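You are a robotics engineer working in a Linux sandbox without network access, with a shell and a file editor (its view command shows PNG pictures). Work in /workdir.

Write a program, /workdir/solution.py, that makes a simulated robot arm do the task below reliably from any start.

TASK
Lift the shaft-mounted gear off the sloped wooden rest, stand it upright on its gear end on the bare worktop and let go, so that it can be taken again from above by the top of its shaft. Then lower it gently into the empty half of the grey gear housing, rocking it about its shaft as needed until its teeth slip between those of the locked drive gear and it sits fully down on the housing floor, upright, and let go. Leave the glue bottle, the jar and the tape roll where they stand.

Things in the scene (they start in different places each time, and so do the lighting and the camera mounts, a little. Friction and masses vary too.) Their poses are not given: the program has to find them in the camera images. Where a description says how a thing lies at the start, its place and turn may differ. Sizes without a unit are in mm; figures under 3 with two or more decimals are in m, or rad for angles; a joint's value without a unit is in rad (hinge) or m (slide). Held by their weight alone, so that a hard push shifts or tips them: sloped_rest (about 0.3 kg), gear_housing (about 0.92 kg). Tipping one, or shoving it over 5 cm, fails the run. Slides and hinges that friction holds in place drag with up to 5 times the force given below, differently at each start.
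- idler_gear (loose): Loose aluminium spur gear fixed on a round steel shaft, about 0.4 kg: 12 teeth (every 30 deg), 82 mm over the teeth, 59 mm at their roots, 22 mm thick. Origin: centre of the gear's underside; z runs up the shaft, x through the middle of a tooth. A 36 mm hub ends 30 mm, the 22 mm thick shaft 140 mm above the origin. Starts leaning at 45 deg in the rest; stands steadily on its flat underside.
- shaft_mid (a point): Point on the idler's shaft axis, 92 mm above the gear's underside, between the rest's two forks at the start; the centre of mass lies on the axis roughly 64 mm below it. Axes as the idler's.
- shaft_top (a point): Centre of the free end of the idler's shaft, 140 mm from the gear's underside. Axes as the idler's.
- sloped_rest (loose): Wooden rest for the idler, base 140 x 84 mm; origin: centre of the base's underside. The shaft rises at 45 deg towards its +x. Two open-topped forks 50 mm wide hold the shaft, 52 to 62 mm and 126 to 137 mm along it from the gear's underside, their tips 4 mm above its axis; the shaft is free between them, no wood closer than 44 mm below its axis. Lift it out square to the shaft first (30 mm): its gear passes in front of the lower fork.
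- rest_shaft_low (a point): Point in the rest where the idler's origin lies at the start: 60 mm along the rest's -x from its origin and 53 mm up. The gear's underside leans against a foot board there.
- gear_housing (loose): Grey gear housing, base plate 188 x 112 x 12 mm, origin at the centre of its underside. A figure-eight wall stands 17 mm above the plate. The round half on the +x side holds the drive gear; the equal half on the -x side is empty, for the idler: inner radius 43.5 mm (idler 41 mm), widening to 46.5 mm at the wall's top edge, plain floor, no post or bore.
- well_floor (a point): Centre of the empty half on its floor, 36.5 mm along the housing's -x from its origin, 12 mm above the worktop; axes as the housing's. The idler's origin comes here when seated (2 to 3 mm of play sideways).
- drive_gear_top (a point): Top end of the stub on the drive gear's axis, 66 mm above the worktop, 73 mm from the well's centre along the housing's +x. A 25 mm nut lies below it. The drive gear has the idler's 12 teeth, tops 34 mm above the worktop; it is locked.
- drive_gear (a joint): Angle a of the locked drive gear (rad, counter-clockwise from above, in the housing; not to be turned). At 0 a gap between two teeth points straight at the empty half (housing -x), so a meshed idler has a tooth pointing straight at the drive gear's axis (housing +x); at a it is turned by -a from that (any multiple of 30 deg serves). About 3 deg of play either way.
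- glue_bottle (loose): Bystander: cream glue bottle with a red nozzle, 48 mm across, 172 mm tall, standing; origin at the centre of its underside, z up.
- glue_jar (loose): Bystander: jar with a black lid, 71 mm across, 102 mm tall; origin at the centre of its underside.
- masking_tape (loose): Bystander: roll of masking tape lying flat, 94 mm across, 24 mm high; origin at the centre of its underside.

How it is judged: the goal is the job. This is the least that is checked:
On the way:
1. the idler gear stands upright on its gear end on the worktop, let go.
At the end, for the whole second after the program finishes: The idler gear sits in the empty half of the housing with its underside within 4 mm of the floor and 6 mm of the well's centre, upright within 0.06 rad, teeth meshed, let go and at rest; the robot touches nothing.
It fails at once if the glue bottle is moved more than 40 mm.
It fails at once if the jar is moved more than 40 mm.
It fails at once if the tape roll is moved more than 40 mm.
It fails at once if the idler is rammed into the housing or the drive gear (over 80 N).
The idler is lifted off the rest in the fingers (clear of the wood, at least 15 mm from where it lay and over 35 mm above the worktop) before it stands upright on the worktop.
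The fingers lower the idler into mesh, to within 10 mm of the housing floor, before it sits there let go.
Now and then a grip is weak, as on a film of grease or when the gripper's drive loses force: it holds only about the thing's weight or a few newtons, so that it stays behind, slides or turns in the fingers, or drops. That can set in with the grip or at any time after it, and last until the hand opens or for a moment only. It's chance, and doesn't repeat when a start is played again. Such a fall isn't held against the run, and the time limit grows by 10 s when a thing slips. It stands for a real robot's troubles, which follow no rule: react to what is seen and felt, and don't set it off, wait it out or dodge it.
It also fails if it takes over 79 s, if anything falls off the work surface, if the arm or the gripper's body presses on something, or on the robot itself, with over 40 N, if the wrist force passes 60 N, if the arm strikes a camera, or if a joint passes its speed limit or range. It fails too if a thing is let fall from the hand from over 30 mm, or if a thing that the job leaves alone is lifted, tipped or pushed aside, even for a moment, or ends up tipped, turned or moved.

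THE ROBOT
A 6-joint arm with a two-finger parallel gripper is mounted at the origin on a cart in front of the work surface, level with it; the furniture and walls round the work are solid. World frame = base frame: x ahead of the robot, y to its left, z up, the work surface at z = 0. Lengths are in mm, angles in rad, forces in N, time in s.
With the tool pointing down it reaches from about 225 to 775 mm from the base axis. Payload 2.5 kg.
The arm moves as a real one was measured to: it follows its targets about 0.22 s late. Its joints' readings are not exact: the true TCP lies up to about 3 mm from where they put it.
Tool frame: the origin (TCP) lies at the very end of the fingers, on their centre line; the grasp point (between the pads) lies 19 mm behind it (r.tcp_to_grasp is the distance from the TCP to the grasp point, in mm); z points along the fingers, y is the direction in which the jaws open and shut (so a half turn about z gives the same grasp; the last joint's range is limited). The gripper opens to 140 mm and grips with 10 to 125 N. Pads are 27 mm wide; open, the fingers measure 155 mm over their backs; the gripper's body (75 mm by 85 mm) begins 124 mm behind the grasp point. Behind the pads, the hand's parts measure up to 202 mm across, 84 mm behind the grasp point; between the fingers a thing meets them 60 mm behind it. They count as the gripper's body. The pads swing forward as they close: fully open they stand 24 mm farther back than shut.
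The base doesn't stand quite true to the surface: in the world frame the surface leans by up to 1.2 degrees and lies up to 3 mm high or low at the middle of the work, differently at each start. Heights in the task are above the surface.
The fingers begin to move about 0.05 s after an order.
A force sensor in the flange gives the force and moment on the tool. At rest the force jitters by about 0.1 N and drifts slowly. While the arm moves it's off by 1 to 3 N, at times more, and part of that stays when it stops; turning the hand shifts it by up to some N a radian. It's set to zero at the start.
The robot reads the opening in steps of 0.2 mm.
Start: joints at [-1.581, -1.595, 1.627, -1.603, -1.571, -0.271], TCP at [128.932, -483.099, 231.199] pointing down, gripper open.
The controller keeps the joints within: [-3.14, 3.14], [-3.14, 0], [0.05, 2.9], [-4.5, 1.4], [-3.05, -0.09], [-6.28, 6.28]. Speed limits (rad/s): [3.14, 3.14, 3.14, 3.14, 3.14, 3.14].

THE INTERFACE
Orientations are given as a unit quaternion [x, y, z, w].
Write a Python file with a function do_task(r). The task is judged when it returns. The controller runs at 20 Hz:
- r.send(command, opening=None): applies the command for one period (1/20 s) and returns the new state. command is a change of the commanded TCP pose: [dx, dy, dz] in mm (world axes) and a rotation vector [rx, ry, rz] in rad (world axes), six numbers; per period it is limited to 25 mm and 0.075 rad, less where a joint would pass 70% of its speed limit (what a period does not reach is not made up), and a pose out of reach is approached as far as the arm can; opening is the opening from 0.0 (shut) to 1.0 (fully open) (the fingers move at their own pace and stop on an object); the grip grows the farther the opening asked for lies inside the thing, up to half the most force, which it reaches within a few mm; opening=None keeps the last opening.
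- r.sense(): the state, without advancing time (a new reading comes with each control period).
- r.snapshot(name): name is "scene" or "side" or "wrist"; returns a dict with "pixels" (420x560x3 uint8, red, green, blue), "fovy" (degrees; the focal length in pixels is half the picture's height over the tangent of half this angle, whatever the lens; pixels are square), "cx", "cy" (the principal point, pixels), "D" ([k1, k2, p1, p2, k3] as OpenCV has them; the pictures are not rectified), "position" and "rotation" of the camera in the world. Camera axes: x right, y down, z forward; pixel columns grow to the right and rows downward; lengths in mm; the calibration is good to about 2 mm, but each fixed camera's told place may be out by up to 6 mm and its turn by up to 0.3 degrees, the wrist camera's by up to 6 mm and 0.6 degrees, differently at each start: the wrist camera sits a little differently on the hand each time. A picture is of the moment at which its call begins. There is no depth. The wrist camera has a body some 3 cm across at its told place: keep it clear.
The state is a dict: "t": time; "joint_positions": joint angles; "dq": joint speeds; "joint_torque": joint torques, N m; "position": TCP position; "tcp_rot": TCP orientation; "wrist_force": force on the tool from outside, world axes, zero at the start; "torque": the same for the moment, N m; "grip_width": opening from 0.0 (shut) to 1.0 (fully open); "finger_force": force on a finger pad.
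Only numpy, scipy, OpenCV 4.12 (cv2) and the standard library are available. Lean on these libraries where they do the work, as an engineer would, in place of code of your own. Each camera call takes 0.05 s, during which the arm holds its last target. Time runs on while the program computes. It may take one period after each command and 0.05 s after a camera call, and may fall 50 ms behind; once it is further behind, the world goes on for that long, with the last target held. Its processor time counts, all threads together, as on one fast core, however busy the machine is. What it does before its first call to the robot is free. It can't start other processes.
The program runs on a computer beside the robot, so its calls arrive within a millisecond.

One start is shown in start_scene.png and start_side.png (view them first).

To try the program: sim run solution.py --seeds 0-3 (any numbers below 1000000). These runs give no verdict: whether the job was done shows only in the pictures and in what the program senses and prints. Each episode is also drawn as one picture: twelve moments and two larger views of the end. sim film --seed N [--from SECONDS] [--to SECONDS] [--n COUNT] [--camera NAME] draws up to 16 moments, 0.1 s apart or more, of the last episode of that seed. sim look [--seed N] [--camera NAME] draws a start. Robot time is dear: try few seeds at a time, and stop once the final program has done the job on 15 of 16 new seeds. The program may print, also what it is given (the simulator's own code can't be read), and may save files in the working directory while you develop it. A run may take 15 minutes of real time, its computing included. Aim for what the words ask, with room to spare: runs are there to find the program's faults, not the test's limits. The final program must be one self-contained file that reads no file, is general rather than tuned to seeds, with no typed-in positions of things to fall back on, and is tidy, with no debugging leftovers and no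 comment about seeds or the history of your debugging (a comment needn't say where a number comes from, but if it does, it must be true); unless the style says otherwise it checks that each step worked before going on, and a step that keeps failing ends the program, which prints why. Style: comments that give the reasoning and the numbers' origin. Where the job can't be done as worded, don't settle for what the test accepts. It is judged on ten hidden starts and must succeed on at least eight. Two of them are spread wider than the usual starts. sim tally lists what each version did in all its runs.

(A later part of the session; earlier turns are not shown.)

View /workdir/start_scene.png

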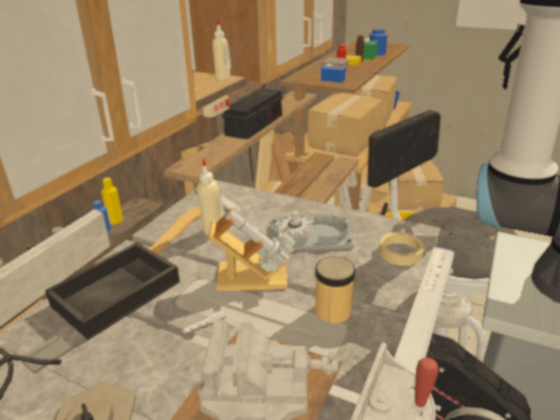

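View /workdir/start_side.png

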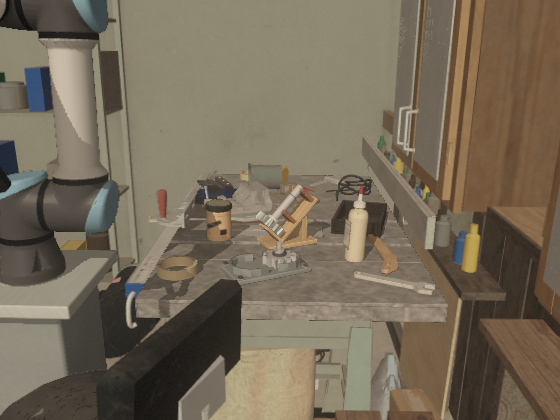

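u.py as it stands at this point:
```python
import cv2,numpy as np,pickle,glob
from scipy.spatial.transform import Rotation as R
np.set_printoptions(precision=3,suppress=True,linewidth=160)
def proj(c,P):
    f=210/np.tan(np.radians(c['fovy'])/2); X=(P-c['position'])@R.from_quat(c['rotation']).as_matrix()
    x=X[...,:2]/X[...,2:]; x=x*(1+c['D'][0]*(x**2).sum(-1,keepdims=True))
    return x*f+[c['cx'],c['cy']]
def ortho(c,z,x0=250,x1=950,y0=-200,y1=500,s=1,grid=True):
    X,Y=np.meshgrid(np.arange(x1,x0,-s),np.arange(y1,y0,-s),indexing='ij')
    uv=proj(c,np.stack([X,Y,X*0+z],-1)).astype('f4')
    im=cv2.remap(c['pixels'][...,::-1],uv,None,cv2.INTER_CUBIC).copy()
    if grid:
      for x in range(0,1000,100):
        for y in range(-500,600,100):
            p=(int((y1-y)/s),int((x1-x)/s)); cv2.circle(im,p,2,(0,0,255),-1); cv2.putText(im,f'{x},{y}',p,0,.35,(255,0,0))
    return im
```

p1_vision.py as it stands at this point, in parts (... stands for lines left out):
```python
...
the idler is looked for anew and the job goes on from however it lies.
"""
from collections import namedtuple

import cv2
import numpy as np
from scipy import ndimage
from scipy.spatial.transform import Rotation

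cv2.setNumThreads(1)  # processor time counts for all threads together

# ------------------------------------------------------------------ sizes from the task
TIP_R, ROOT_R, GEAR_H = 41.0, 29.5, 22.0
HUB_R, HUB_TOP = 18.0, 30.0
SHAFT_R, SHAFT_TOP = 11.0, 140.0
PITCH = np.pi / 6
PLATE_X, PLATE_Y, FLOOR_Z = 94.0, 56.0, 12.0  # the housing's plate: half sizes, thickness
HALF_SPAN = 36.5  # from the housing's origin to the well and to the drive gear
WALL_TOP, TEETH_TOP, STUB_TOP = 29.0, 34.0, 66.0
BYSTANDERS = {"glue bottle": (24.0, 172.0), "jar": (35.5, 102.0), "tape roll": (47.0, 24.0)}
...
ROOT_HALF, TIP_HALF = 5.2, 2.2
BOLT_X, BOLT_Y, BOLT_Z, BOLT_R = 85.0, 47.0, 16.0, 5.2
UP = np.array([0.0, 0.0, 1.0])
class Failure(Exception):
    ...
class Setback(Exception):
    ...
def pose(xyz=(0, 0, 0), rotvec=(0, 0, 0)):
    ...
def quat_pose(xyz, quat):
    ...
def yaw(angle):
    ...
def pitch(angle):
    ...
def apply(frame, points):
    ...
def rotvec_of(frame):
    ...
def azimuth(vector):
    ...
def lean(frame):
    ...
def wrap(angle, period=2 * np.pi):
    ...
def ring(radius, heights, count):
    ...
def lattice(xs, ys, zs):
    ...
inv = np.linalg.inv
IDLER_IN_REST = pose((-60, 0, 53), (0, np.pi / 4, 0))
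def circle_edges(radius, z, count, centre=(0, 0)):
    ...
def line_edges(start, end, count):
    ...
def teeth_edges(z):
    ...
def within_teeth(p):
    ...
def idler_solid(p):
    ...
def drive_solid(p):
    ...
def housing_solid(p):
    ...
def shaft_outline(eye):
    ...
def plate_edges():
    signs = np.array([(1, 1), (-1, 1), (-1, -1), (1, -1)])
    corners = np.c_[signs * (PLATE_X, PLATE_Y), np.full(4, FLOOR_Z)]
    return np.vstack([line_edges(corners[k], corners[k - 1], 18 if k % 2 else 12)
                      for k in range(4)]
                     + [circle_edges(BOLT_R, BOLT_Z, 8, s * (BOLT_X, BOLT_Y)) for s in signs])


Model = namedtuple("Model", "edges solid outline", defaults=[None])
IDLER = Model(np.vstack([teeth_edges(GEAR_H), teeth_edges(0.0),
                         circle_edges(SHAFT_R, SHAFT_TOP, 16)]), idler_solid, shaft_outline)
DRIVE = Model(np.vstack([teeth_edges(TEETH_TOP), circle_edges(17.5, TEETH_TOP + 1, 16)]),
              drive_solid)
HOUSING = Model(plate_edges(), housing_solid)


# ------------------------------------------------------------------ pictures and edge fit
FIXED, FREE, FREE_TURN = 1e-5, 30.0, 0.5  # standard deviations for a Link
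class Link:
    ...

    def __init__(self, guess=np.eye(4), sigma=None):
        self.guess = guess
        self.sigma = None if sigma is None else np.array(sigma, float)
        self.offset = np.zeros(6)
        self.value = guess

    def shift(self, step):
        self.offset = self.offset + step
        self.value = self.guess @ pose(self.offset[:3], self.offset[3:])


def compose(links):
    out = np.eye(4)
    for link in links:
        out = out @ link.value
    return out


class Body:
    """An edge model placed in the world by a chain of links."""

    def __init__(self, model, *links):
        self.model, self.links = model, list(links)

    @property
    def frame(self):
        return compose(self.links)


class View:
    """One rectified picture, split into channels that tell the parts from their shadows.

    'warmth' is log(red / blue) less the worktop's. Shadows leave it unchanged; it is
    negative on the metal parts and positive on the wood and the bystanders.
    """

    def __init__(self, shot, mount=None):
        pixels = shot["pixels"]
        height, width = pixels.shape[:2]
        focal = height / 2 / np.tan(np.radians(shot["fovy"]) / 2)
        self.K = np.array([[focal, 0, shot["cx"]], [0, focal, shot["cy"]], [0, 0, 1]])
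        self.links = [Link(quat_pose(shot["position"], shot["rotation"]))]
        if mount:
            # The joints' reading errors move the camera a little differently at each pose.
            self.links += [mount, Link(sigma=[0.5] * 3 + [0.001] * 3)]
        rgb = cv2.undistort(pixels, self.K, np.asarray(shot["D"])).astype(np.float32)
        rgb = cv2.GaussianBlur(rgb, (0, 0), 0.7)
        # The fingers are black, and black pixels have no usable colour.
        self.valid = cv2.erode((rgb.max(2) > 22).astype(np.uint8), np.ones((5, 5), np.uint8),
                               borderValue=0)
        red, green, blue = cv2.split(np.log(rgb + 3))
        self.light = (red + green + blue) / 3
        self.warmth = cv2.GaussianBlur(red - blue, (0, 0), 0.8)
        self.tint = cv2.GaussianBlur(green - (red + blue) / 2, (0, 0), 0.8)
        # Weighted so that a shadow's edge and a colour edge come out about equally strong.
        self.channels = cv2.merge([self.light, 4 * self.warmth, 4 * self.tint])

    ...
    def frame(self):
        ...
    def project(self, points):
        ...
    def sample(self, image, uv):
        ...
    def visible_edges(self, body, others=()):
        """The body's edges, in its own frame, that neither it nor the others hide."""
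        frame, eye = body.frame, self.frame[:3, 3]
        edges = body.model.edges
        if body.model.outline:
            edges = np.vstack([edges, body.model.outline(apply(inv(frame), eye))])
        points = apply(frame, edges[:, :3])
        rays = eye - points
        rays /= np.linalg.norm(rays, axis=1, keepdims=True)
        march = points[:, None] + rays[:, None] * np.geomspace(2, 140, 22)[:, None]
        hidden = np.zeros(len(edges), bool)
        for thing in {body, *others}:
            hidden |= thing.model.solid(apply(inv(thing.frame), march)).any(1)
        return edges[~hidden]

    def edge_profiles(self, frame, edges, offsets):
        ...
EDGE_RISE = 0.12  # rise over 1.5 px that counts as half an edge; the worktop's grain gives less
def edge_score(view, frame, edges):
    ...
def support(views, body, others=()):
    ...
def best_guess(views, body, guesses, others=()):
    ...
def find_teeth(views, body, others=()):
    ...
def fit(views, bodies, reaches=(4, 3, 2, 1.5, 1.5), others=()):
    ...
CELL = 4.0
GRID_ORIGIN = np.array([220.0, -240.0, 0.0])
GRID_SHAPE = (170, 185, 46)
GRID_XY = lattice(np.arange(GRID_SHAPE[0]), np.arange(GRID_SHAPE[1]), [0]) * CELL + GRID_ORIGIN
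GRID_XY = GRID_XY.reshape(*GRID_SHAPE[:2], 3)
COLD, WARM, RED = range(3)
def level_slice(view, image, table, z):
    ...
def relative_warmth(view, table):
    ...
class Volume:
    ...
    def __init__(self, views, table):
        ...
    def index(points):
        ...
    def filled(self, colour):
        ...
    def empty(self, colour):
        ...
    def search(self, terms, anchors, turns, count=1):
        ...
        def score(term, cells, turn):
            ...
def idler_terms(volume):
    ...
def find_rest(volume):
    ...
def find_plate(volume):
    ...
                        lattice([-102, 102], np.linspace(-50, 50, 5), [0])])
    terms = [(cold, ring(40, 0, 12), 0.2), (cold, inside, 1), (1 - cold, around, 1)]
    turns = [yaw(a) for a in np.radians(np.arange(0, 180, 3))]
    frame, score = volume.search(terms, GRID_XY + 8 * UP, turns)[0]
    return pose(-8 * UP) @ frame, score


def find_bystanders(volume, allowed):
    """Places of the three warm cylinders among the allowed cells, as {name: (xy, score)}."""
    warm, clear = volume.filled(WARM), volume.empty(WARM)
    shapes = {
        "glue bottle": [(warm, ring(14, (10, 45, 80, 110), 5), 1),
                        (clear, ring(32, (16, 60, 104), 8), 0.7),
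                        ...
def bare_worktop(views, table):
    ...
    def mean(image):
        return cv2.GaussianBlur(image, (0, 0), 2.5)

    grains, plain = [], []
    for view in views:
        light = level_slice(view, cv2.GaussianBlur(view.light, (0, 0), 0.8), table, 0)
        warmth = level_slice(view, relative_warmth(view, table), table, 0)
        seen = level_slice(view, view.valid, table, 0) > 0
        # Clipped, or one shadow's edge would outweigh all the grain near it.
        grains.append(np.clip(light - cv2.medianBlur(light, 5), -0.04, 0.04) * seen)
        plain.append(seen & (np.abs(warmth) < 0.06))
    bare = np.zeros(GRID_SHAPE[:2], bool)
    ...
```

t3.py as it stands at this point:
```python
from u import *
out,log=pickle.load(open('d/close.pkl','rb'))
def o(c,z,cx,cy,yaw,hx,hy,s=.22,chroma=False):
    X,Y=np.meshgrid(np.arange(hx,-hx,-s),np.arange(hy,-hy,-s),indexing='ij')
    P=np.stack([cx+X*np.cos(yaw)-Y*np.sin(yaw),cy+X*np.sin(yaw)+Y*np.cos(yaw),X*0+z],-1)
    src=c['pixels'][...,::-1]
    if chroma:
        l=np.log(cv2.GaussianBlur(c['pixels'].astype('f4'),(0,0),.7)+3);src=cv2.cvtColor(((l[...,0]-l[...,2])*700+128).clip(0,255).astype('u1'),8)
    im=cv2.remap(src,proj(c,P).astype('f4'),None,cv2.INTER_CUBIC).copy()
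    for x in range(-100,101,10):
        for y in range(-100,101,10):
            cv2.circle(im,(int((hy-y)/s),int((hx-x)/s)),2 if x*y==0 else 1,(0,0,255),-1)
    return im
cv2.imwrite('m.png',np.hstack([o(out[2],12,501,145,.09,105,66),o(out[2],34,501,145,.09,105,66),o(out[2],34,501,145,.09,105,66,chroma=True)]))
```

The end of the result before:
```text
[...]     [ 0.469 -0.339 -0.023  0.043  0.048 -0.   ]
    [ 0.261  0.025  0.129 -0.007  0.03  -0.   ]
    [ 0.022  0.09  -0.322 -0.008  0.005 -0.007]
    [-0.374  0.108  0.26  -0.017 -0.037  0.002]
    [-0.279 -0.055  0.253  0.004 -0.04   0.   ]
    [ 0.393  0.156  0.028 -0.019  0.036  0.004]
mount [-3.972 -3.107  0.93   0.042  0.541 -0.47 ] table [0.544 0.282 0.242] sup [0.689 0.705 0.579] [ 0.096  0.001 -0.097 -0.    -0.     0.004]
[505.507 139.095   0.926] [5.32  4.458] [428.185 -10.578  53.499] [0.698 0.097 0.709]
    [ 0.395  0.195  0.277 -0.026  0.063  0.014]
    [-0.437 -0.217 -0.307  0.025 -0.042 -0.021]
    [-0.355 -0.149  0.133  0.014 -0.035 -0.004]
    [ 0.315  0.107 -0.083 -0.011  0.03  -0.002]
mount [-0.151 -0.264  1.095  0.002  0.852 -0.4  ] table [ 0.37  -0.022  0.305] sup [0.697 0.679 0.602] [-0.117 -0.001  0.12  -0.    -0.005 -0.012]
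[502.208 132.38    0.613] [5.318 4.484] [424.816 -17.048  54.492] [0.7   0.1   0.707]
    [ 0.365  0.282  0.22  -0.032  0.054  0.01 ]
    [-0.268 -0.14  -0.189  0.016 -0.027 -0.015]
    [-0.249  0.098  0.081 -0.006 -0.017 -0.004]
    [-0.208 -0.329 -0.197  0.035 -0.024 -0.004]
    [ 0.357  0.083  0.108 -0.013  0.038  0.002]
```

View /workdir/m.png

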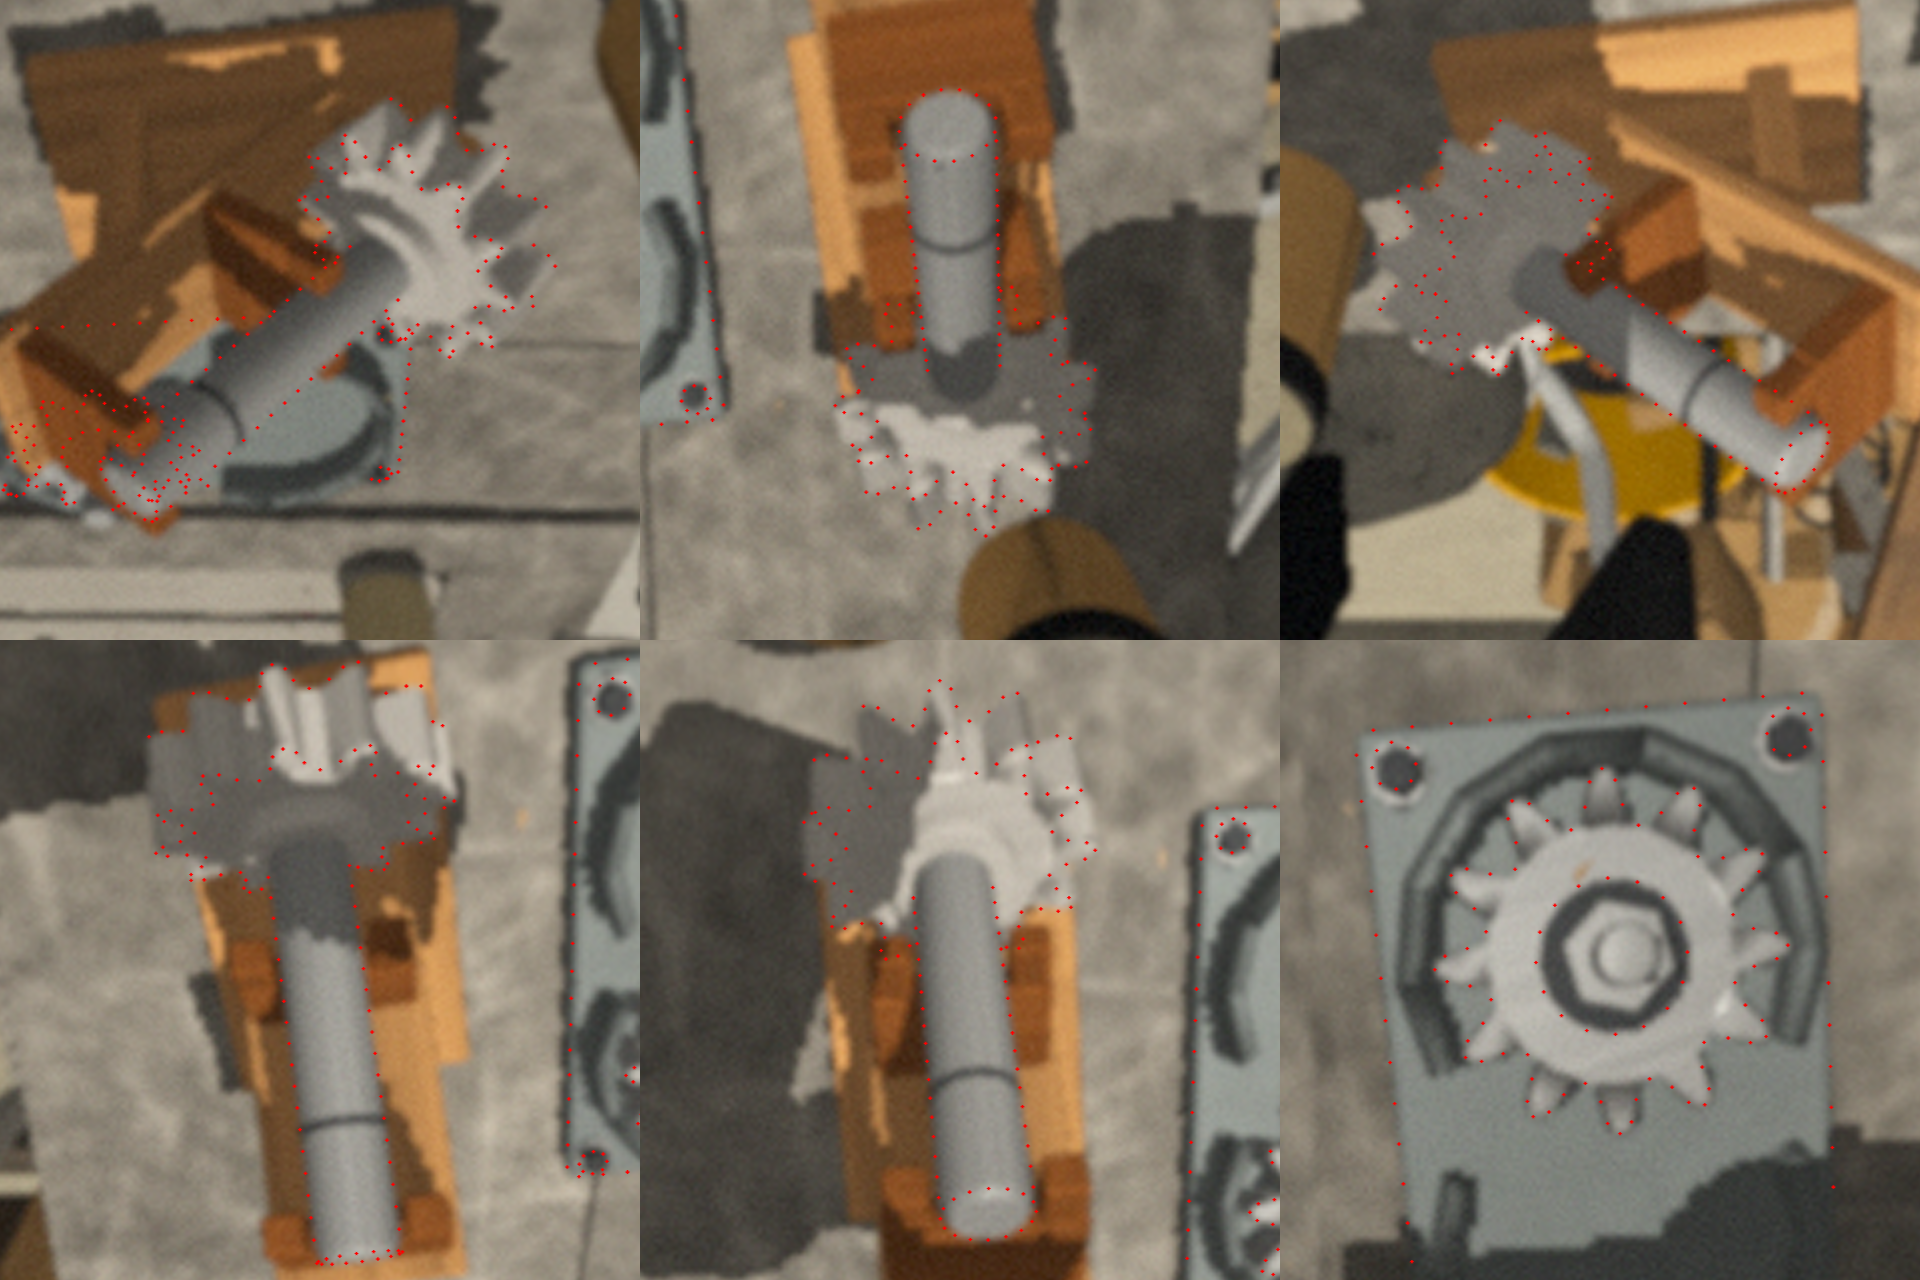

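```bash
cd /workdir; python3 - <<'E'
s=open('p1_vision.py').read()
s=s.replace("from scipy.spatial.transform import Rotation","from scipy.spatial.transform import Rotation, Slerp")
s=s.replace('''Model = namedtuple''','''def tip_edges():
    """The teeth's tips from top to bottom, which outline the gear when it is seen aslant."""
    return np.vstack([line_edges(p, p + GEAR_H * UP, 2) for p in ring(TIP_R, 0, 12)])


Model = namedtuple''')
s=s.replace("[teeth_edges(GEAR_H), teeth_edges(0.0),\n","[teeth_edges(GEAR_H), teeth_edges(0.0), tip_edges(),\n")
s=s.replace("""        hidden = np.zeros(len(edges), bool)
""","""        hidden = np.abs((edges[:, 3:] @ frame[:3, :3].T * rays).sum(1)) > 0.93  # seen end on
""")
s=s.replace("""        plain.append(seen & (np.abs(warmth) < 0.06))
""","""        # Flat tools on the bench may share its tint, but are brighter than what is round them.
        level = np.clip(light * 40, 0, 255).astype(np.uint8)
        bright = (level.astype(int) - cv2.medianBlur(level, 17)) / 40 > 0.2
        plain.append(seen & (np.abs(warmth) < 0.06) & ~bright)
""")
s=s.replace("Link(sigma=[0.5] * 3 + [0.001] * 3)","Link(sigma=[0.7] * 3 + [0.0012] * 3)")
s=s.replace('''    def __init__(self, shot, mount=None):''','''    def __init__(self, shot, mount=None, hand=None):''')
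s=s.replace('''        self.links = [Link(quat_pose(shot["position"], shot["rotation"]))]
        if mount:
            # The joints' reading errors move the camera a little differently at each pose.
            self.links += [mount, Link(sigma=[0.7] * 3 + [0.0012] * 3)]
''','''        self.hand = hand
        self.links = [Link(quat_pose(shot["position"], shot["rotation"])), mount or Link()]
''')
s=s.replace('''    def shift(self, step):''','''    def freeze(self):
        self.sigma = None

    def shift(self, step):''')
open('p1_vision.py','w').write(s)
E
cat > p2_task.py <<'E'


def colour_score(view, table, frames):
    """How well (0..1) idlers at these poses fill cold pixels and leave those beside them."""
    cold = np.clip((-relative_warmth(view, table) - 0.03) / 0.06, 0, 1)

    def share(points):
        uv = view.project(points @ frames[:, :3, :3].transpose(0, 2, 1) + frames[:, None, :3, 3])
        seen = view.sample(view.valid, uv)
        return ((view.sample(cold, uv) * seen).sum(1) + 1) / (seen.sum(1) + 2.0)

    gear = share(np.vstack([ring(33, (3, 19), 18), ring(20, GEAR_H, 9)]))
    shaft = share(lattice([0], [0], np.arange(35, 136, 10)))
    return (2 * gear + shaft + 2 * (1 - share(ring(52, GEAR_H / 2, 24)))) / 5


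# ------------------------------------------------------------------ the arm
PERIOD = 0.05
STROKE = 140.0
OPEN = 60.0  # 19 mm to spare on each side of the shaft
DOWN = pose(rotvec=(np.pi, 0, 0))  # tool pointing down with its camera towards +x
# Link lengths, fitted to the robot's own joint and TCP readings.
SHOULDER_Z, UPPER_ARM, FOREARM, WRIST_SIDE, WRIST_AHEAD, TOOL = 163, 425, 392, 134, 100, 343.9


def solve_arm(hands):
    """Joints 1 to 6 (elbow up, joint 6 within +-pi) and wrist points; NaN if out of reach."""
    hands = np.reshape(hands, (-1, 4, 4))
    x, y, z, tcp = (hands[:, :3, k] for k in range(4))
    wrist = tcp - TOOL * z
    with np.errstate(invalid="ignore"):
        q1 = azimuth(wrist.T) - np.arcsin(WRIST_SIDE / np.hypot(wrist[:, 0], wrist[:, 1]))
        out = np.c_[np.cos(q1), np.sin(q1), 0 * q1]
        side = np.cross(UP, out)
        q5 = -np.arccos((z * side).sum(1))
        ahead = np.cross(z, side) / -np.sin(q5)[:, None]
        knuckle = wrist - WRIST_AHEAD * ahead
        far, high = (knuckle * out).sum(1), knuckle[:, 2] - SHOULDER_Z
        q3 = np.arccos((far ** 2 + high ** 2 - UPPER_ARM ** 2 - FOREARM ** 2)
                       / (2 * UPPER_ARM * FOREARM))
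    q2 = -np.arctan2(high, far) - np.arctan2(FOREARM * np.sin(q3), UPPER_ARM + FOREARM * np.cos(q3))
    q4 = -np.pi / 2 - np.arctan2(ahead[:, 2], (ahead * out).sum(1)) - q2 - q3
    q6 = np.arctan2(-(side * x).sum(1), -(side * y).sum(1))
    return np.c_[q1, q2, q3, q4, q5, q6], np.stack([wrist, knuckle, knuckle - WRIST_SIDE * side], 1)


def comfortable(hands):
    """Within reach, with the elbow neither straight nor folded and the wrist off its limits."""
    q = solve_arm(hands)[0]
    return ((q[:, 2] > 0.35) & (q[:, 2] < 2.45) & (q[:, 1] > -2.35) & (q[:, 1] < -0.2)
            & (q[:, 3] > -3.6) & (q[:, 3] < 0.2) & (np.abs(q[:, 4] + np.pi / 2) < 1.2))


def hand_points(opening):
    """Points over the hand's surface in the tool frame: pads, linkage, body and camera."""
    half = opening / 2
    knuckles = 65 + 0.26 * opening  # 101 when fully open
    layers = [(0, 14, half + 8), (-22, 14, half + 12), (-45, 14, half + 16), (-65, 18, half + 32),
              (-85, 18, knuckles), (-105, 20, knuckles), (-143, 40, 65), (-190, 40, 45),
              (-244, 40, 45)]
    return np.vstack([lattice([-x, x], [-y, y] if z > -60 else np.linspace(-y, y, 5), [z])
                      for z, x, y in layers] + [lattice([60, 100], [-33, 8], [-245, -205])])


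IDLER_POINTS = np.vstack([ring(TIP_R, (0, GEAR_H), 16), ring(20, (0, GEAR_H), 6),
                          ring(SHAFT_R, np.linspace(HUB_TOP, SHAFT_TOP, 12), 6)])


def blend(start, end, shares, long_way=False):
    """Poses on the straight line between two, turning about the vertical one way or the other."""
    quat = Rotation.from_matrix(end[:3, :3] @ start[:3, :3].T).as_quat()
    turn = wrap(2 * np.arctan2(quat[2], quat[3]))
    turn -= long_way * np.copysign(2 * np.pi, turn)
    tilt = Slerp([0, 1], Rotation.from_matrix([start[:3, :3], (yaw(-turn) @ end)[:3, :3]]))
    hands = np.tile(np.eye(4), (len(shares), 1, 1))
    hands[:, :3, :3] = (Rotation.from_rotvec(np.outer(shares, turn * UP)) * tilt(shares)).as_matrix()
    hands[:, :3, 3] = start[:3, 3] + np.outer(shares, end[:3, 3] - start[:3, 3])
    return hands


class Arm:
    """Guarded motion and the gripper. 'target' is the pose commanded so far."""

    def __init__(self, robot):
        self.robot = robot
        self.state = robot.sense()
        self.target = self.hand
        self.opening = STROKE
        self.holding = False

    @property
    def hand(self):
        return quat_pose(self.state["position"], self.state["tcp_rot"])

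    @property
    def force(self):
        return np.array(self.state["wrist_force"])

    @property
    def width(self):
        return self.state["grip_width"] * STROKE

    def step(self, target):
        change = np.r_[target[:3, 3] - self.target[:3, 3], rotvec_of(target @ inv(self.target))]
        self.state = self.robot.send(change, self.opening / STROKE)
        self.target = target
        if self.holding and self.width < 2 * SHAFT_R - 5:
            self.holding = False
            self.halt()
            raise Setback("the idler slipped out of the fingers")

    def halt(self):
        """Stop short: the arm trails its target, so take the target back to the arm."""
        for _ in range(4):
            here = self.hand
            gap = max(np.linalg.norm(here[:3, 3] - self.target[:3, 3]) / 24,
                      np.linalg.norm(rotvec_of(here @ inv(self.target))) / 0.07, 1)
            self.step(blend(self.target, here, [1 / gap])[0])
            if gap == 1:
                return

    def wait(self, seconds):
        for _ in range(round(seconds / PERIOD)):
            self.step(self.target)

    def settle(self, within=0.5):
        for _ in range(14):
            lag = inv(self.hand) @ self.target
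            if np.linalg.norm(lag[:3, 3]) + 200 * np.linalg.norm(rotvec_of(lag)) < within:
                return
            self.step(self.target)

    def joints_along(self, hands):
        q = np.unwrap(solve_arm(hands)[0], axis=0)
        q[:, 5] += 2 * np.pi * np.round((self.state["joint_positions"][5] - q[0, 5]) / (2 * np.pi))
        return q

    def follow(self, hands, speed, turn_speed=1.3, limit=15.0):
        """Move through the poses with eased ends; stops with a Setback on meeting something."""
        turns = Rotation.from_matrix(hands[:, :3, :3])
        joint_steps = np.abs(np.diff(self.joints_along(hands), axis=0)).max(1)
        if np.isnan(joint_steps).any():
            raise Setback("a pose is out of reach")
        # The controller drops what would take a joint past 2.2 rad/s, so stay under that.
        times = np.r_[0, np.cumsum(np.max([
            np.linalg.norm(np.diff(hands[:, :3, 3], axis=0), axis=1) / speed,
            (turns[1:] * turns[:-1].inv()).magnitude() / turn_speed, joint_steps / 1.9], 0) + 1e-6)]
        pace = np.convolve(np.ones(int(times[-1] / PERIOD) + 1), np.ones(5))
        moments = np.minimum(np.cumsum(pace) / pace.sum(), 1) * times[-1]
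        places = np.transpose([np.interp(moments, times, hands[:, k, 3]) for k in range(3)])
        # The sensor's zero wanders as the hand turns, so compare with the recent past.
        usual = self.force
        for place, turn in zip(places, Slerp(times, turns)(moments).as_rotvec()):
            self.step(pose(place, turn))
            if np.linalg.norm(self.force - usual) > limit:
                self.halt()
                raise Setback("the hand met something on its way")
            usual += 0.06 * (self.force - usual)

    def move(self, goal, speed, limit=15.0):
        self.follow(blend(self.target, goal, np.linspace(0, 1, 6)), speed, limit=limit)

    def mean_force(self, count=3):
        total = np.zeros(3)
        for _ in range(count):
            self.step(self.target)
            total += self.force
        return total / count

    def lower(self, distance, speed, free, limit):
        """Go down until the force differs from 'free' by 'limit'. True on contact."""
        for _ in range(int(np.ceil(distance / (speed * PERIOD)))):
            self.step(pose(-speed * PERIOD * UP) @ self.target)
            if np.linalg.norm(self.force - free) > limit:
                self.halt()
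                return True
        return False

    def grip(self):
        """Close slowly and give way sideways, so as to centre on the shaft and not shove it."""
        free = self.mean_force(2)
        self.opening = 2 * SHAFT_R + 10
        self.wait(0.1)
        while self.opening > 2 * SHAFT_R - 8:
            self.opening -= 2.0
            push = (self.force - free) @ self.target[:3, 1]
            self.step(self.target @ pose((0, np.clip(0.05 * push, -0.4, 0.4), 0)))
        self.opening = 0.0
        self.wait(0.15)
        if abs(self.width - 2 * SHAFT_R) > 4:
            raise Setback(f"the fingers closed to {self.width:.0f} mm, not on the shaft")
        self.holding = True

    def release(self, opening=OPEN):
        self.holding = False
        self.opening = opening
        self.wait(0.3)


# ------------------------------------------------------------------ what is in the way
class Terrain:
    """Height of the obstacles over each grid cell, and paths that clear them."""

    def __init__(self, table, heights):
        self.to_table, self.heights = inv(table), heights

    def gaps(self, points, margin):
        """Height of world points above the obstacles, which are widened by 'margin'."""
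        size = 2 * round(margin / CELL) + 1
        heights = cv2.dilate(self.heights, cv2.getStructuringElement(cv2.MORPH_ELLIPSE, (size, size)))
        points = apply(self.to_table, np.nan_to_num(points))
        cells = np.rint((points - GRID_ORIGIN) / CELL).astype(int)
        return points[..., 2] - heights[np.clip(cells[..., 0], 0, GRID_SHAPE[0] - 1),
                                        np.clip(cells[..., 1], 0, GRID_SHAPE[1] - 1)]

    def clearance(self, hands, points, margin=16):
        """For each pose, the least height of the tool's points and the wrist above obstacles."""
        placed = points @ hands[:, :3, :3].transpose(0, 2, 1) + hands[:, None, :3, 3]
        wrist = self.gaps(solve_arm(hands)[1], 64) - 60  # the wrist joints as 60 mm balls
        return np.minimum(self.gaps(placed, margin).min(1), wrist.min(1))

    def lift_over(self, hands, points, room):
        """The path raised just enough to keep 'room' over all obstacles, rising early."""
        need = np.maximum(room - self.clearance(hands, points), 0)
        need = ndimage.maximum_filter1d(need, 5, mode="nearest") if need.max() > 2 else need
        lift = np.minimum(np.maximum.accumulate(need), np.maximum.accumulate(need[::-1])[::-1])
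        # Ramps in place of steps spare the arm the corners.
        count = np.arange(len(lift))
        slope = max(lift.max() / 8, 1)
        lift = (lift[None] - slope * np.abs(count[:, None] - count[None])).max(1)
        raised = hands.copy()
        raised[:, 2, 3] += lift
        return np.concatenate([hands[:1], raised, hands[-1:]])


# ------------------------------------------------------------------ the job
ON_TABLE = [FREE, FREE, FIXED, FIXED, FIXED, FREE_TURN]
ANY_POSE = [10, 10, 10, 0.15, 0.15, FREE_TURN]
TOP_GRIP = 110.0  # the pads then cover the shaft's top 49 mm
HOVER = TEETH_TOP + 12
LOOK_BACK = 70.0  # how far before a grasp the hand stops to look
# TCP and camera side for the first pictures: they cover the grid, and because they face
# opposite ways the camera's mounting error shows as a disagreement between them.
SURVEY = [((520, -10, 320), 0.0), ((550, 290, 320), -1.4), ((610, 100, 320), -3.0)]


def shaft_grasp(idler, along, slant, beyond, roll=0.0):
    """Hand pose on a leaning shaft: 'slant' off its axis, the camera on the gear's side."""
    level = pose(idler[:3, 3]) @ yaw(azimuth(idler[:3, 2])) @ pitch(lean(idler))
    return level @ yaw(roll) @ pose(along * UP, (0, np.pi - slant, 0)) @ pose(beyond * UP)


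def back_off(hand, distance):
    return hand @ pose(-distance * UP)


class Job:
    def __init__(self, robot):
        self.robot, self.arm = robot, Arm(robot)
        # The told mount may be out by 6 mm and 0.6 deg; the worktop by 3 mm and 1.2 deg.
        self.mount = Link(sigma=[3.5] * 3 + [0.008] * 3)
        middle = GRID_XY.mean((0, 1))
        self.table_links = [Link(pose(middle), [FIXED, FIXED, 2, 0.012, 0.012, FIXED]),
                            Link(pose(-middle))]
        self.idler = None  # its pose in the world, when it is known and not held
        self.held = None  # its pose in the hand
        self.stood = self.lowered = False

    @property
    def table(self):
        return compose(self.table_links)

    @property
    def well(self):
        """The idler's pose when seated: a gap of the drive gear faces it at a = 0."""
        housing = self.housing.frame
        a = azimuth((inv(housing) @ self.drive.frame)[:3, 0]) - PITCH / 2
        return housing @ pose((-HALF_SPAN, 0, FLOOR_Z)) @ yaw(-a)

    # ---- looking
    def shoot(self):
        self.arm.state = self.robot.sense()
        return self.robot.snapshot("wrist"), self.mount, self.arm.hand

    def look(self):
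        self.arm.settle(1.5)
        return View(*self.shoot())

    def fixed_views(self):
        return [View(self.robot.snapshot(name)) for name in ("scene", "side")]

    def survey(self):
        """Find everything on the bench, and calibrate the wrist camera on the way."""
        fixed, shots = self.fixed_views(), []
        for place, heading in SURVEY:
            self.arm.move(pose(place) @ yaw(heading) @ DOWN, 400)
            self.arm.settle(4)
            shots.append(self.shoot())
        views = [View(*shot) for shot in shots]
        volume = Volume(fixed + views, self.table)
        (rest, rest_score), (plate, plate_score) = find_rest(volume), find_plate(volume)
        if min(rest_score, plate_score) < 0.55:
            raise Failure("the idler in its rest or the housing is not to be seen")
        self.rest = Link(rest, ON_TABLE)
        idler = Body(IDLER, *self.table_links, self.rest,
                     Link(IDLER_IN_REST, [0.5, 0.5, 0.5, 0.01, 0.01, FREE_TURN]))
        for view in views:  # the joints' reading errors differ from pose to pose
            view.links.append(Link(sigma=[0.7] * 3 + [0.0012] * 3))
        self.place_housing(views, plate, idler)
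        find_teeth(views, idler)
        fit(views, [self.housing, self.drive, idler], (3, 2, 2, 1.5, 1.5))
        if support(views, self.drive) < 0.3 or support(views, idler) < 0.25:
            raise Failure("the gears' teeth cannot be made out")
        self.idler = idler.frame
        for link in (self.mount, *self.table_links):
            link.freeze()

        bare = bare_worktop(views, self.table)
        # Bystanders stand on the bench; wood on the floor beyond its edge has their colour.
        on_bench = cv2.blur(bare.astype(np.float32), (41, 41)) > 0.08
        self.bystanders = {}
        for name, (xy, score) in find_bystanders(volume, on_bench & (self.heights() == 0)).items():
            if score < 0.5:
                raise Failure(f"the {name} is not to be seen")
            self.bystanders[name] = xy
        self.bare = ~ndimage.binary_opening(~bare, np.ones((2, 2)), border_value=1)

    def place_housing(self, views, plate, *also):
        """Fit the plate, then see at which of its ends the drive gear's teeth are."""
        self.housing = Body(HOUSING, *self.table_links, Link(plate, ON_TABLE))
        fit(views, [self.housing, *also], (6, 5, 3))
        drives = [Body(DRIVE, *self.table_links,
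                       Link(self.housing.links[-1].value @ yaw(flip), ON_TABLE),
                       Link(pose((HALF_SPAN, 0, 0)), [FIXED] * 5 + [FREE_TURN]))
                  for flip in (0, np.pi)]
        for drive in drives:
            find_teeth(views, drive)
        self.drive = max(drives, key=lambda drive: support(views, drive))
        self.housing.links[-1] = self.drive.links[-2]

    def quality(self, views, body):
        """Edges and colour together, 0..1; the mean of the two."""
        colour = np.mean([colour_score(v, self.table, body.frame[None])[0] for v in views])
        return (support(views, body) + colour) / 2

    def fit_idler(self, views, guess, sigma, base=np.eye(4), reach=6):
        body = Body(IDLER, Link(base), Link(guess, sigma))
        if reach > 3:
            fit(views, [body], (reach, 4, 3))
            find_teeth(views, body)
        fit(views, [body], (3, 2, 1.5, 1.5))
        return body

    def locate(self):
        """Look for the idler from above, in any pose, about where it was last known."""
        arm = self.arm
        arm.release()
        rise = max(230 - arm.target[2, 3], 0)
        arm.move(pose(rise * UP) @ back_off(arm.target, 30), 200)
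        arm.opening = STROKE
        heading = yaw(azimuth(arm.target[:3, 0]))
        centre = np.r_[self.last_seen[:2], 0]
        centre *= np.clip(np.linalg.norm(centre), 420, 620) / np.linalg.norm(centre)
        views = []
        for offset in ((-80, -110, 290), (-80, 110, 290)):
            self.travel(pose(centre) @ heading @ pose(offset) @ DOWN)
            views.append(self.look())
        volume = Volume(self.fixed_views() + views, self.table)
        # The falling idler may have shoved the housing.
        self.place_housing(views, find_plate(volume)[0])
        fit(views, [self.housing, self.drive], (2, 1.5, 1.5))

        # Turns from upright to lying on its side, about 9 degrees apart.
        turns = [yaw(a) @ pitch(tilt) for tilt in np.radians(np.arange(0, 123, 8.7))
                 for a in np.linspace(0, 2 * np.pi, int(40 * np.sin(tilt)) + 1, endpoint=False)]
        anchors = GRID_XY[:, :, None] + np.outer(np.arange(12, 100, CELL), UP)
        near = np.linalg.norm(GRID_XY - self.last_seen, axis=2) < 300
        on_housing = np.abs(apply(inv(self.housing.frame), anchors)[..., :2]) < (PLATE_X, PLATE_Y)
        on_housing = on_housing.all(-1)
        # The housing is cold too and would crowd out all else, so it is searched apart.
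        found = (volume.search(idler_terms(volume), anchors[near[..., None] & ~on_housing], turns, 3)
                 + volume.search(idler_terms(volume), anchors[on_housing], turns, 3))
        guesses = [self.table @ frame @ pose(-GEAR_H / 2 * UP) for frame, _ in found]
        guesses += [self.well, self.well @ pose((TEETH_TOP - FLOOR_Z) * UP)]
        bodies = [self.fit_idler(views, guess, ANY_POSE) for guess in guesses]
        best = max(bodies, key=lambda body: self.quality(views, body))
        if self.quality(views, best) < 0.45:
            raise Setback("the idler is not to be seen")
        self.idler = best.frame

    def check_grip(self, view):
        """Measure the idler in the hand. True if it has slid or turned there."""
        before, hand = self.held, view.hand
        # Between flat pads it can slide, and turn about the jaws' axis and its own.
        level = yaw(azimuth(inv(before)[:3, 1]) - np.pi / 2)
        sigma = [3, 0.7, 4, 0.006, 0.04, 0.1]

        def measure(guess, reach):
            body = Body(IDLER, Link(hand), Link(guess @ level, sigma[:5] + [FIXED]),
                        Link(inv(level), [FIXED] * 5 + sigma[5:]))
            if reach > 3:
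                fit([view], [body], (reach, 4, 3))
                find_teeth([view], body)
            fit([view], [body], (3, 2, 1.5, 1.5))
            return body

        bodies = [measure(before, 3)]
        slid = Body(IDLER, Link(hand), Link(before))
        best_guess([view], slid, [before @ pose(-d * UP) for d in np.arange(0, 60, 2.0)])
        if np.linalg.norm(slid.links[-1].value[:3, 3] - before[:3, 3]) > 3:
            bodies.append(measure(slid.links[-1].value, 3))
        pads = pose(-self.robot.tcp_to_grasp * UP)
        swings = np.array([pads @ pose((x, 0, 0)) @ pitch(a) @ inv(pads) @ before
                           for x in (-8, 0, 8) for a in np.radians(np.arange(-80, 81, 2.5))])
        slides = np.array([pose(-d * UP) for d in np.arange(0, 61, 5.0)])
        guesses = (swings[:, None] @ slides[None]).reshape(-1, 4, 4)
        scores = colour_score(view, self.table, np.r_[hand @ guesses, bodies[0].frame[None]])
        if scores.max() > scores[-1] + 0.04:
            bodies.append(measure(guesses[np.argmax(scores)], 6))
        marks = [self.quality([view], body) for body in bodies]
        marks[0] += 0.03  # the benefit of the doubt goes to the grip that has held
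        self.held = inv(hand) @ bodies[np.argmax(marks)].frame
        change = inv(before) @ self.held
        return np.linalg.norm(change[:3, 3]) > 7 or lean(change) > 0.07

    # ---- planning
    def heights(self, idler=None):
        """Obstacle heights over the grid, with the idler's if its pose is given."""
        x, y = apply(inv(self.rest.value), GRID_XY).transpose(2, 0, 1)[:2]
        # The rest stays under the plane through its forks' tips, 4 mm above the shaft's axis.
        heights = np.clip(x + 119, 53, 153) * ((np.abs(x - 3) < 75) & (np.abs(y) < 43))
        x, y = apply(inv(self.housing.links[-1].value), GRID_XY).transpose(2, 0, 1)[:2]
        layers = [heights, TEETH_TOP * ((np.abs(x) < PLATE_X) & (np.abs(y) < PLATE_Y)),
                  STUB_TOP * (np.hypot(x - HALF_SPAN, y) < 13)]
        for name, xy in getattr(self, "bystanders", {}).items():
            radius, height = BYSTANDERS[name]  # their places are good to a few mm only
            layers.append(height * (np.linalg.norm(GRID_XY[..., :2] - xy, axis=2) < radius + 6))
        heights = np.max(layers, 0).astype(np.float32)
        if idler is not None:
            points = apply(inv(self.table) @ idler, IDLER_POINTS)
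            cells = np.rint((points - GRID_ORIGIN) / CELL).astype(int)[:, :2]
            np.maximum.at(heights, tuple(np.clip(cells, 0, np.array(GRID_SHAPE[:2]) - 1).T), points[:, 2])
        return heights

    def travel(self, goal):
        """Go to a pose over whatever is in between; a load is carried as low as is safe."""
        arm = self.arm
        points = hand_points(2 * SHAFT_R if arm.holding else arm.opening)
        if arm.holding:
            points = np.vstack([points, apply(self.held, IDLER_POINTS)])
        terrain = Terrain(self.table, self.heights(self.idler))
        for long_way in (False, True):
            line = blend(arm.target, goal, np.linspace(0, 1, 41), long_way)
            path = terrain.lift_over(line, points, 12)
            q = arm.joints_along(path)
            if np.abs(q[:, 5]).max() < 6.0 and q[:, 2].max() < 2.6:
                return arm.follow(path, *((180, 1.1) if arm.holding else (350, 1.4)))
        raise Setback("no path within the arm's reach")

    def choose_stand(self):
        """Pose for the idler on bare worktop, with room round it and for the slanted hand."""
        heights, table, well = self.heights(), self.table, self.well
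        room = ndimage.distance_transform_edt(self.bare & (heights == 0)) * CELL
        idler = self.arm.target @ self.held
        cost = (0.2 * np.linalg.norm(GRID_XY - well[:3, 3], axis=2)
                + 0.2 * np.linalg.norm((GRID_XY - idler[:3, 3])[..., :2], axis=2)
                - 3 * np.minimum(room, 75))[::3, ::3]
        usable = room[::3, ::3] > TIP_R + 8
        order = np.argsort(cost[usable])[:120]
        places, costs = GRID_XY[::3, ::3][usable][order], cost[usable][order]
        if not len(places):
            raise Failure("there is no bare worktop to stand the idler on")
        # What must be cleared on the way to the well is height from which it could fall.
        terrain = Terrain(table, heights)
        way = places[:, None] + (well[:3, 3] - places)[:, None] * np.linspace(0, 1, 25)[:, None]
        costs = costs - terrain.gaps(way * (1, 1, 0), TIP_R + 16).min(1).clip(max=-STUB_TOP)

        # Stand it up by the shortest rotation, then try all turns about the vertical.
        axis = np.cross(idler[:3, 2], table[:3, 2])
        righting = pose(rotvec=axis / (np.linalg.norm(axis) + 1e-9) * lean(inv(table) @ idler))
        upright = inv(table) @ righting @ idler
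        upright[:3, 3] = 0
        turns = np.radians(np.arange(-160, 181, 20))
        stands = np.array([table @ pose(p) for p in places])[:, None] @ [yaw(a) @ upright for a in turns]
        hands = (stands @ inv(self.held)).reshape(-1, 4, 4)
        # Where the worktop was not seen there may be a vice or a tray.
        unknown = ndimage.binary_opening(~self.bare & (cv2.dilate(heights, np.ones((15, 15))) == 0),
                                         np.ones((7, 7)))
        terrain = Terrain(table, np.maximum(heights, 90 * unknown).astype(np.float32))
        points = hand_points(OPEN)
        clearance = terrain.clearance(hands, np.vstack([points, points - 50 * UP]))
        next_turn = wrap(azimuth(hands[:, :3, 0].T) - azimuth(self.housing.frame[:3, 0]))
        costs = ((costs[:, None] + 14 * np.abs(turns)).ravel() + 12 * np.abs(next_turn)
                 - 2 * np.minimum(clearance, 35))
        fits = comfortable(hands) & comfortable(back_off(hands, 50)) & (clearance > 10)
        if not fits.any():
            raise Failure("the hand has no room to stand the idler up")
        return stands.reshape(-1, 4, 4)[np.argmin(np.where(fits, costs, np.inf))]

    def choose_grasp(self):
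        """Arguments of shaft_grasp for a fallen idler: clear of things, and near its axis."""
        options = [(along, slant, 15.0, roll) for along in (62, 75, 90, 105, 120)
                   for slant in np.radians(np.arange(5, 76, 10)) for roll in (0, -0.3, 0.3, -0.6, 0.6)]
        hands = np.array([shaft_grasp(self.idler, *option) for option in options])
        along, slant, _, roll = np.transpose(options)
        points = hand_points(OPEN - 10)
        swept = np.vstack([points, points - 35 * UP, points - LOOK_BACK * UP, hand_points(22)])
        clearance = Terrain(self.table, self.heights()).clearance(hands, swept, 4)
        # The shaft's end must stop short of the linkage, 60 mm behind the grasp point.
        fits = ((SHAFT_TOP - along < 55) | (slant > 0.7)) & (hands[:, 2, 2] < -0.6) & (clearance > 0)
        fits &= comfortable(hands) & comfortable(back_off(hands, LOOK_BACK))
        if not fits.any():
            raise Failure("the idler lies where the hand cannot take it")
        merit = (np.minimum(clearance, 9) - 4 * slant - 4 * np.abs(roll) - 5 * hands[:, 2, 2]
                 - 0.03 * np.abs(along - 85))
        return options[np.argmax(np.where(fits, merit, -np.inf))]

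    def top_grasp(self, heading):
        level = self.idler @ yaw(-azimuth(self.idler[:3, 0]))
        return level @ pose((TOP_GRIP - self.robot.tcp_to_grasp) * UP) @ yaw(heading) @ DOWN

    def choose_heading(self):
        """For the top grasp: the camera towards the drive gear unless something is in the way."""
        headings = azimuth(self.housing.frame[:3, 0]) + np.radians([0, 30, -30, 60, -60, 90, -90])
        hands = np.array([self.top_grasp(h) for h in headings])
        at_well = pose(self.well[:3, 3] - self.idler[:3, 3]) @ hands
        terrain, points = Terrain(self.table, self.heights()), hand_points(OPEN)
        clearance = np.minimum(terrain.clearance(hands, points), terrain.clearance(at_well, points))
        return headings[np.argmax(np.minimum(clearance, 10))]

    # ---- acting
    def take(self, grasp, sigma):
        """Look at the idler from just before the grasp, then move in and close."""
        arm = self.arm
        arm.opening = OPEN
        self.travel(back_off(grasp(), LOOK_BACK))
        view = self.look()
        body = self.fit_idler([view], self.idler, sigma)
        self.last_seen = self.idler[:3, 3]
        if self.quality([view], body) < 0.42:
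            self.idler = None
            raise Setback("the idler is not where it was expected")
        self.idler = body.frame
        goal = grasp()
        arm.follow(np.array([arm.target, back_off(goal, LOOK_BACK - 15), back_off(goal, 25)]), 140)
        idler, self.idler = self.idler, None
        arm.move(goal, 60, limit=10)
        arm.settle()
        arm.grip()
        # Closing puts the shaft's axis in the plane midway between the pads.
        held = inv(arm.hand) @ idler
        skew = np.cross(held[:3, 2], held[:3, 2] * (1, 0, 1))
        self.held = pose(rotvec=skew) @ held
        self.held[1, 3] = 0.0

    def pick_up(self):
        """Take the idler from the rest, or from wherever it fell, and lift it clear."""
        arm = self.arm
        off = inv(self.table @ self.rest.value @ IDLER_IN_REST) @ self.idler
        in_rest = lean(off) < 0.15 and np.linalg.norm(off[:3, 3]) < 15
        # In the rest an upright hand at 90 mm has about 9 mm to spare towards either fork.
        grasp = (90.0, np.pi / 4, 16.0) if in_rest else self.choose_grasp()
        self.take(lambda: shaft_grasp(self.idler, *grasp),
                  [3, 3, 3, 0.02, 0.02, FREE_TURN] if in_rest else ANY_POSE)
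        # Out of the rest square to the shaft, so that the gear passes the lower fork.
        out = -30 * (self.table @ self.rest.value @ IDLER_IN_REST)[:3, 0] * in_rest
        arm.follow(np.array([arm.target, pose(out) @ arm.target, pose(out + 25 * UP) @ arm.target]),
                   70, limit=20)

    def stand(self):
        """Put the held idler upright on bare worktop and let go."""
        arm = self.arm
        self.check_grip(self.look())
        stand = self.choose_stand()
        for _ in range(3):
            self.travel(stand @ pose(12 * UP) @ inv(self.held))
            if not self.check_grip(self.look()):
                break
            print("the idler has moved in the fingers")
            stand = self.choose_stand()
        arm.move(stand @ pose(6 * UP) @ inv(self.held), 40)
        arm.settle(1.0)
        # A grip too weak to press shows no contact; going 8 mm past the worktop covers that.
        arm.lower(14, 10, arm.mean_force(2), 4.0)
        arm.release()
        self.idler, self.stood = stand, True
        arm.move(back_off(arm.target, 50), 150)

    def seat(self):
        """Take the standing idler from above and lower it into mesh."""
        arm = self.arm
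        heading = self.choose_heading()
        self.take(lambda: self.top_grasp(heading), [8, 8, 1.5, 0.01, 0.01, FREE_TURN])
        start = inv(self.table) @ arm.target @ self.held
        arm.move(pose((HOVER - start[2, 3]) * UP) @ arm.target, 90)
        if self.check_grip(self.look()):
            raise Setback("the idler slides in the fingers")

        def over_well(height):
            """The hand's pose with the idler in phase over the well, by the smallest turn."""
            well = self.well
            turn = azimuth((inv(well) @ arm.target @ self.held)[:3, 0])
            return well @ pose(height * UP) @ yaw(turn - wrap(turn, PITCH)) @ inv(self.held)

        self.travel(over_well(HOVER - FLOOR_Z))
        # Idler and housing are measured in one picture, so the camera's errors cancel.
        view = self.look()
        if self.check_grip(view):
            raise Setback("the idler slides in the fingers")
        idler = Body(IDLER, Link(view.hand @ self.held))
        self.drive.links[-1].sigma[5] = 0.01
        fit([view], [self.housing, self.drive], (4, 3, 2, 1.5, 1.5), [idler])
        if support([view], self.drive, [idler]) < 0.2:
            raise Setback("the drive gear is not where it was")
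        arm.move(over_well(TEETH_TOP - FLOOR_Z + 5), 40)
        arm.settle()
        self.mesh()
        arm.release()
        self.idler, self.lowered = self.well, True
        arm.move(pose(LOOK_BACK * UP) @ arm.target, 150)

    def mesh(self):
        """Feel the way down; where the teeth meet, rock about the shaft under a light load."""
        arm = self.arm
        free = arm.mean_force()
        to_well = inv(self.well)

        def height():
            return (to_well @ arm.hand @ self.held)[2, 3]

        for reach in (0.1, 0.27, None):
            arm.lower(height() + 5, 12, free, 6.0)
            if height() < 4:
                return
            if reach is None:
                raise Setback("the teeth do not mesh")
            print(f"stopped {height():.1f} mm above the floor; rocking")
            top, angle = height(), 0.0
            for new in reach * np.sin(np.linspace(0, 2 * np.pi, int(24 + 100 * reach))):
                push = arm.force - free
                # Yield sideways, so that the wall's bevel can centre the gear.
                shift = np.clip(0.02 * (push - 5 * UP), -0.3, 0.3)
                axis = arm.target @ self.held
                arm.step(pose(shift) @ axis @ yaw(new - angle) @ inv(self.held))
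                angle = new
                if height() < top - 2.5:
                    arm.halt()
                    break

    def seated(self):
        """Look from above whether the idler sits upright and fully down in the well."""
        view = self.look()
        body = self.fit_idler([view], self.idler, [3, 3, 4, 0.03, 0.03, 0.1])
        fit([view], [self.housing, self.drive], (3, 2, 1.5), [body])
        off = inv(self.well) @ body.frame
        good = (self.quality([view], body) > 0.35 and np.hypot(*off[:2, 3]) < 5
                and abs(off[2, 3]) < 6 and lean(off) < 0.05)
        if not good:
            self.idler = None
        return good

    def advance(self):
        """Do the step that the idler's present state calls for. True when the job is done."""
        if self.arm.holding:
            self.stand()
        elif self.idler is None:
            self.locate()
        elif self.stood and lean(inv(self.table) @ self.idler) < 0.08:
            self.seat()
            if self.seated():
                return True
            raise Setback("the idler does not sit in the well")
        else:
            self.pick_up()
        return False

    def run(self):
        self.survey()
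        setbacks = 0
        while True:
            try:
                if self.advance():
                    return
            except Setback as setback:
                print(f"{self.arm.state['t']:.1f} s: {setback}")
                if self.held is not None:
                    self.last_seen = (self.arm.hand @ self.held)[:3, 3]
                setbacks += 1
                if setbacks > 5:
                    raise Failure("too many setbacks") from setback


def do_task(r):
    try:
        Job(r).run()
        print("the idler sits in mesh")
    except Failure as failure:
        print(f"stopped: {failure}")
E
cat > hooks.py <<'E'

# ---------------- development only
import pickle as _pk, time as _tm, traceback as _tb
np.set_printoptions(precision=2,suppress=True,linewidth=170)
class _Rec:
    def __init__(s,r): s.r=r;s.log=[];s.tcp_to_grasp=r.tcp_to_grasp;s.fault=None;s.ev=[]
    def sense(s): x=s.r.sense();s.log.append(('sense',None,x));return x
    def snapshot(s,n): x=s.r.snapshot(n);s.log.append(('snap',n,x));return x
    def send(s,c,o=None):
        if s.fault: o=s.fault(o)
        x=s.r.send(c,o);s.log.append(('send',(np.array(c),o),x));return x
_stage=['']
def _wrap(cls,name,after=None):
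    f=getattr(cls,name)
    def g(self,*a,**k):
        arm=self.arm if cls is Job else self
        t=arm.state['t'];c=_tm.process_time();prev=_stage[0];_stage[0]=name
        if VERB>0 and name in ON: ON[name](self)
        x=f(self,*a,**k);_stage[0]=prev
        if VERB>0: print(f"[{t:5.1f}-{arm.state['t']:5.1f}] {name} cpu {_tm.process_time()-c:.2f}",after(self,x,a) if after else '')
        return x
    setattr(cls,name,g)
ON={};VERB=1
def _ps(T): return f"{T[:3,3]} lean {np.degrees(lean(T)):.1f} az {np.degrees(azimuth(T[:3,2])):.0f} ph {np.degrees(wrap(azimuth(T[:3,0]),PITCH)):.1f}"
_wrap(Job,'survey',lambda j,x,a:f"mount {j.mount.offset*[1,1,1,57,57,57]} tab {j.table_links[0].offset[2:5]*[1,57,57]} idler {_ps(j.idler)} well {_ps(j.well)} { {k[:4]:v for k,v in j.bystanders.items()} }")
_wrap(Job,'locate',lambda j,x,a:_ps(j.idler))
_wrap(Job,'check_grip',lambda j,x,a:f"{x} {_ps(DOWN@j.held)} q {j.quality([a[0]],Body(IDLER,Link(a[0].hand@j.held))):.2f}")
_wrap(Job,'fit_idler',lambda j,x,a:f"{_ps(x.frame)} d {x.frame[:3,3]-a[1][:3,3]} q {j.quality(a[0],x):.2f} s {support(a[0],x):.2f}")
_wrap(Job,'choose_stand',lambda j,x,a:f"{x[:3,3]} q {solve_arm(x@inv(j.held))[0][0]}")
_wrap(Job,'choose_grasp',lambda j,x,a:f"{np.array(x)}")
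_wrap(Job,'take',lambda j,x,a:f"{_ps(DOWN@j.held)} w {j.arm.width:.1f} ff {j.arm.state['finger_force']:.0f}")
_wrap(Arm,'lower',lambda j,x,a:f"{x} F {j.force-a[2]} z {j.hand[2,3]:.1f}")
_wrap(Job,'mesh',lambda j,x,a:_ps(inv(j.well)@j.arm.hand@j.held)+' well '+_ps(j.well))
_wrap(Job,'stand',lambda j,x,a:'')
_wrap(Job,'seated',lambda j,x,a:x)
_do=do_task
def do_task(r):
    global REC
    REC=rec=_Rec(r)
    try: _do(rec)
    except Exception: print(_tb.format_exc()[-1500:])
    if not getattr(r,'replay',0):
        name='d/run_%d.pkl'%([x for k,n,x in rec.log if k=='snap'][0]['position'][0]*1000)
        print(name);_pk.dump(rec.log,open(name,'wb'))
E
cat > mk.sh <<'E'
cat p1_vision.py p2_task.py > solution.py; cat solution.py hooks.py > dev.py
E
sh mk.sh; python3 -c "
from u import *
from solution import *
out,log=pickle.load(open('d/close.pkl','rb'))
for s in log[::45]: print(solve_arm(quat_pose(s['position'],s['tcp_rot']))[0][0]-s['joint_positions'])
"
```

```text
[ 0. -0. -0.  0. -0.  0.]
[-0.  0. -0.  0. -0. -0.]
[ 0. -0. -0.  0. -0.  0.]
[-0. -0. -0.  0. -0. -0.]
[-0.  0. -0.  0. -0. -0.]
[ 0. -0. -0.  0.  0.  0.]
[ 0.  0. -0.  0.  0.  0.]
[-0.    -0.    -0.     0.     0.     6.283]
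[-0.    -0.    -0.     0.     0.     6.283]
```

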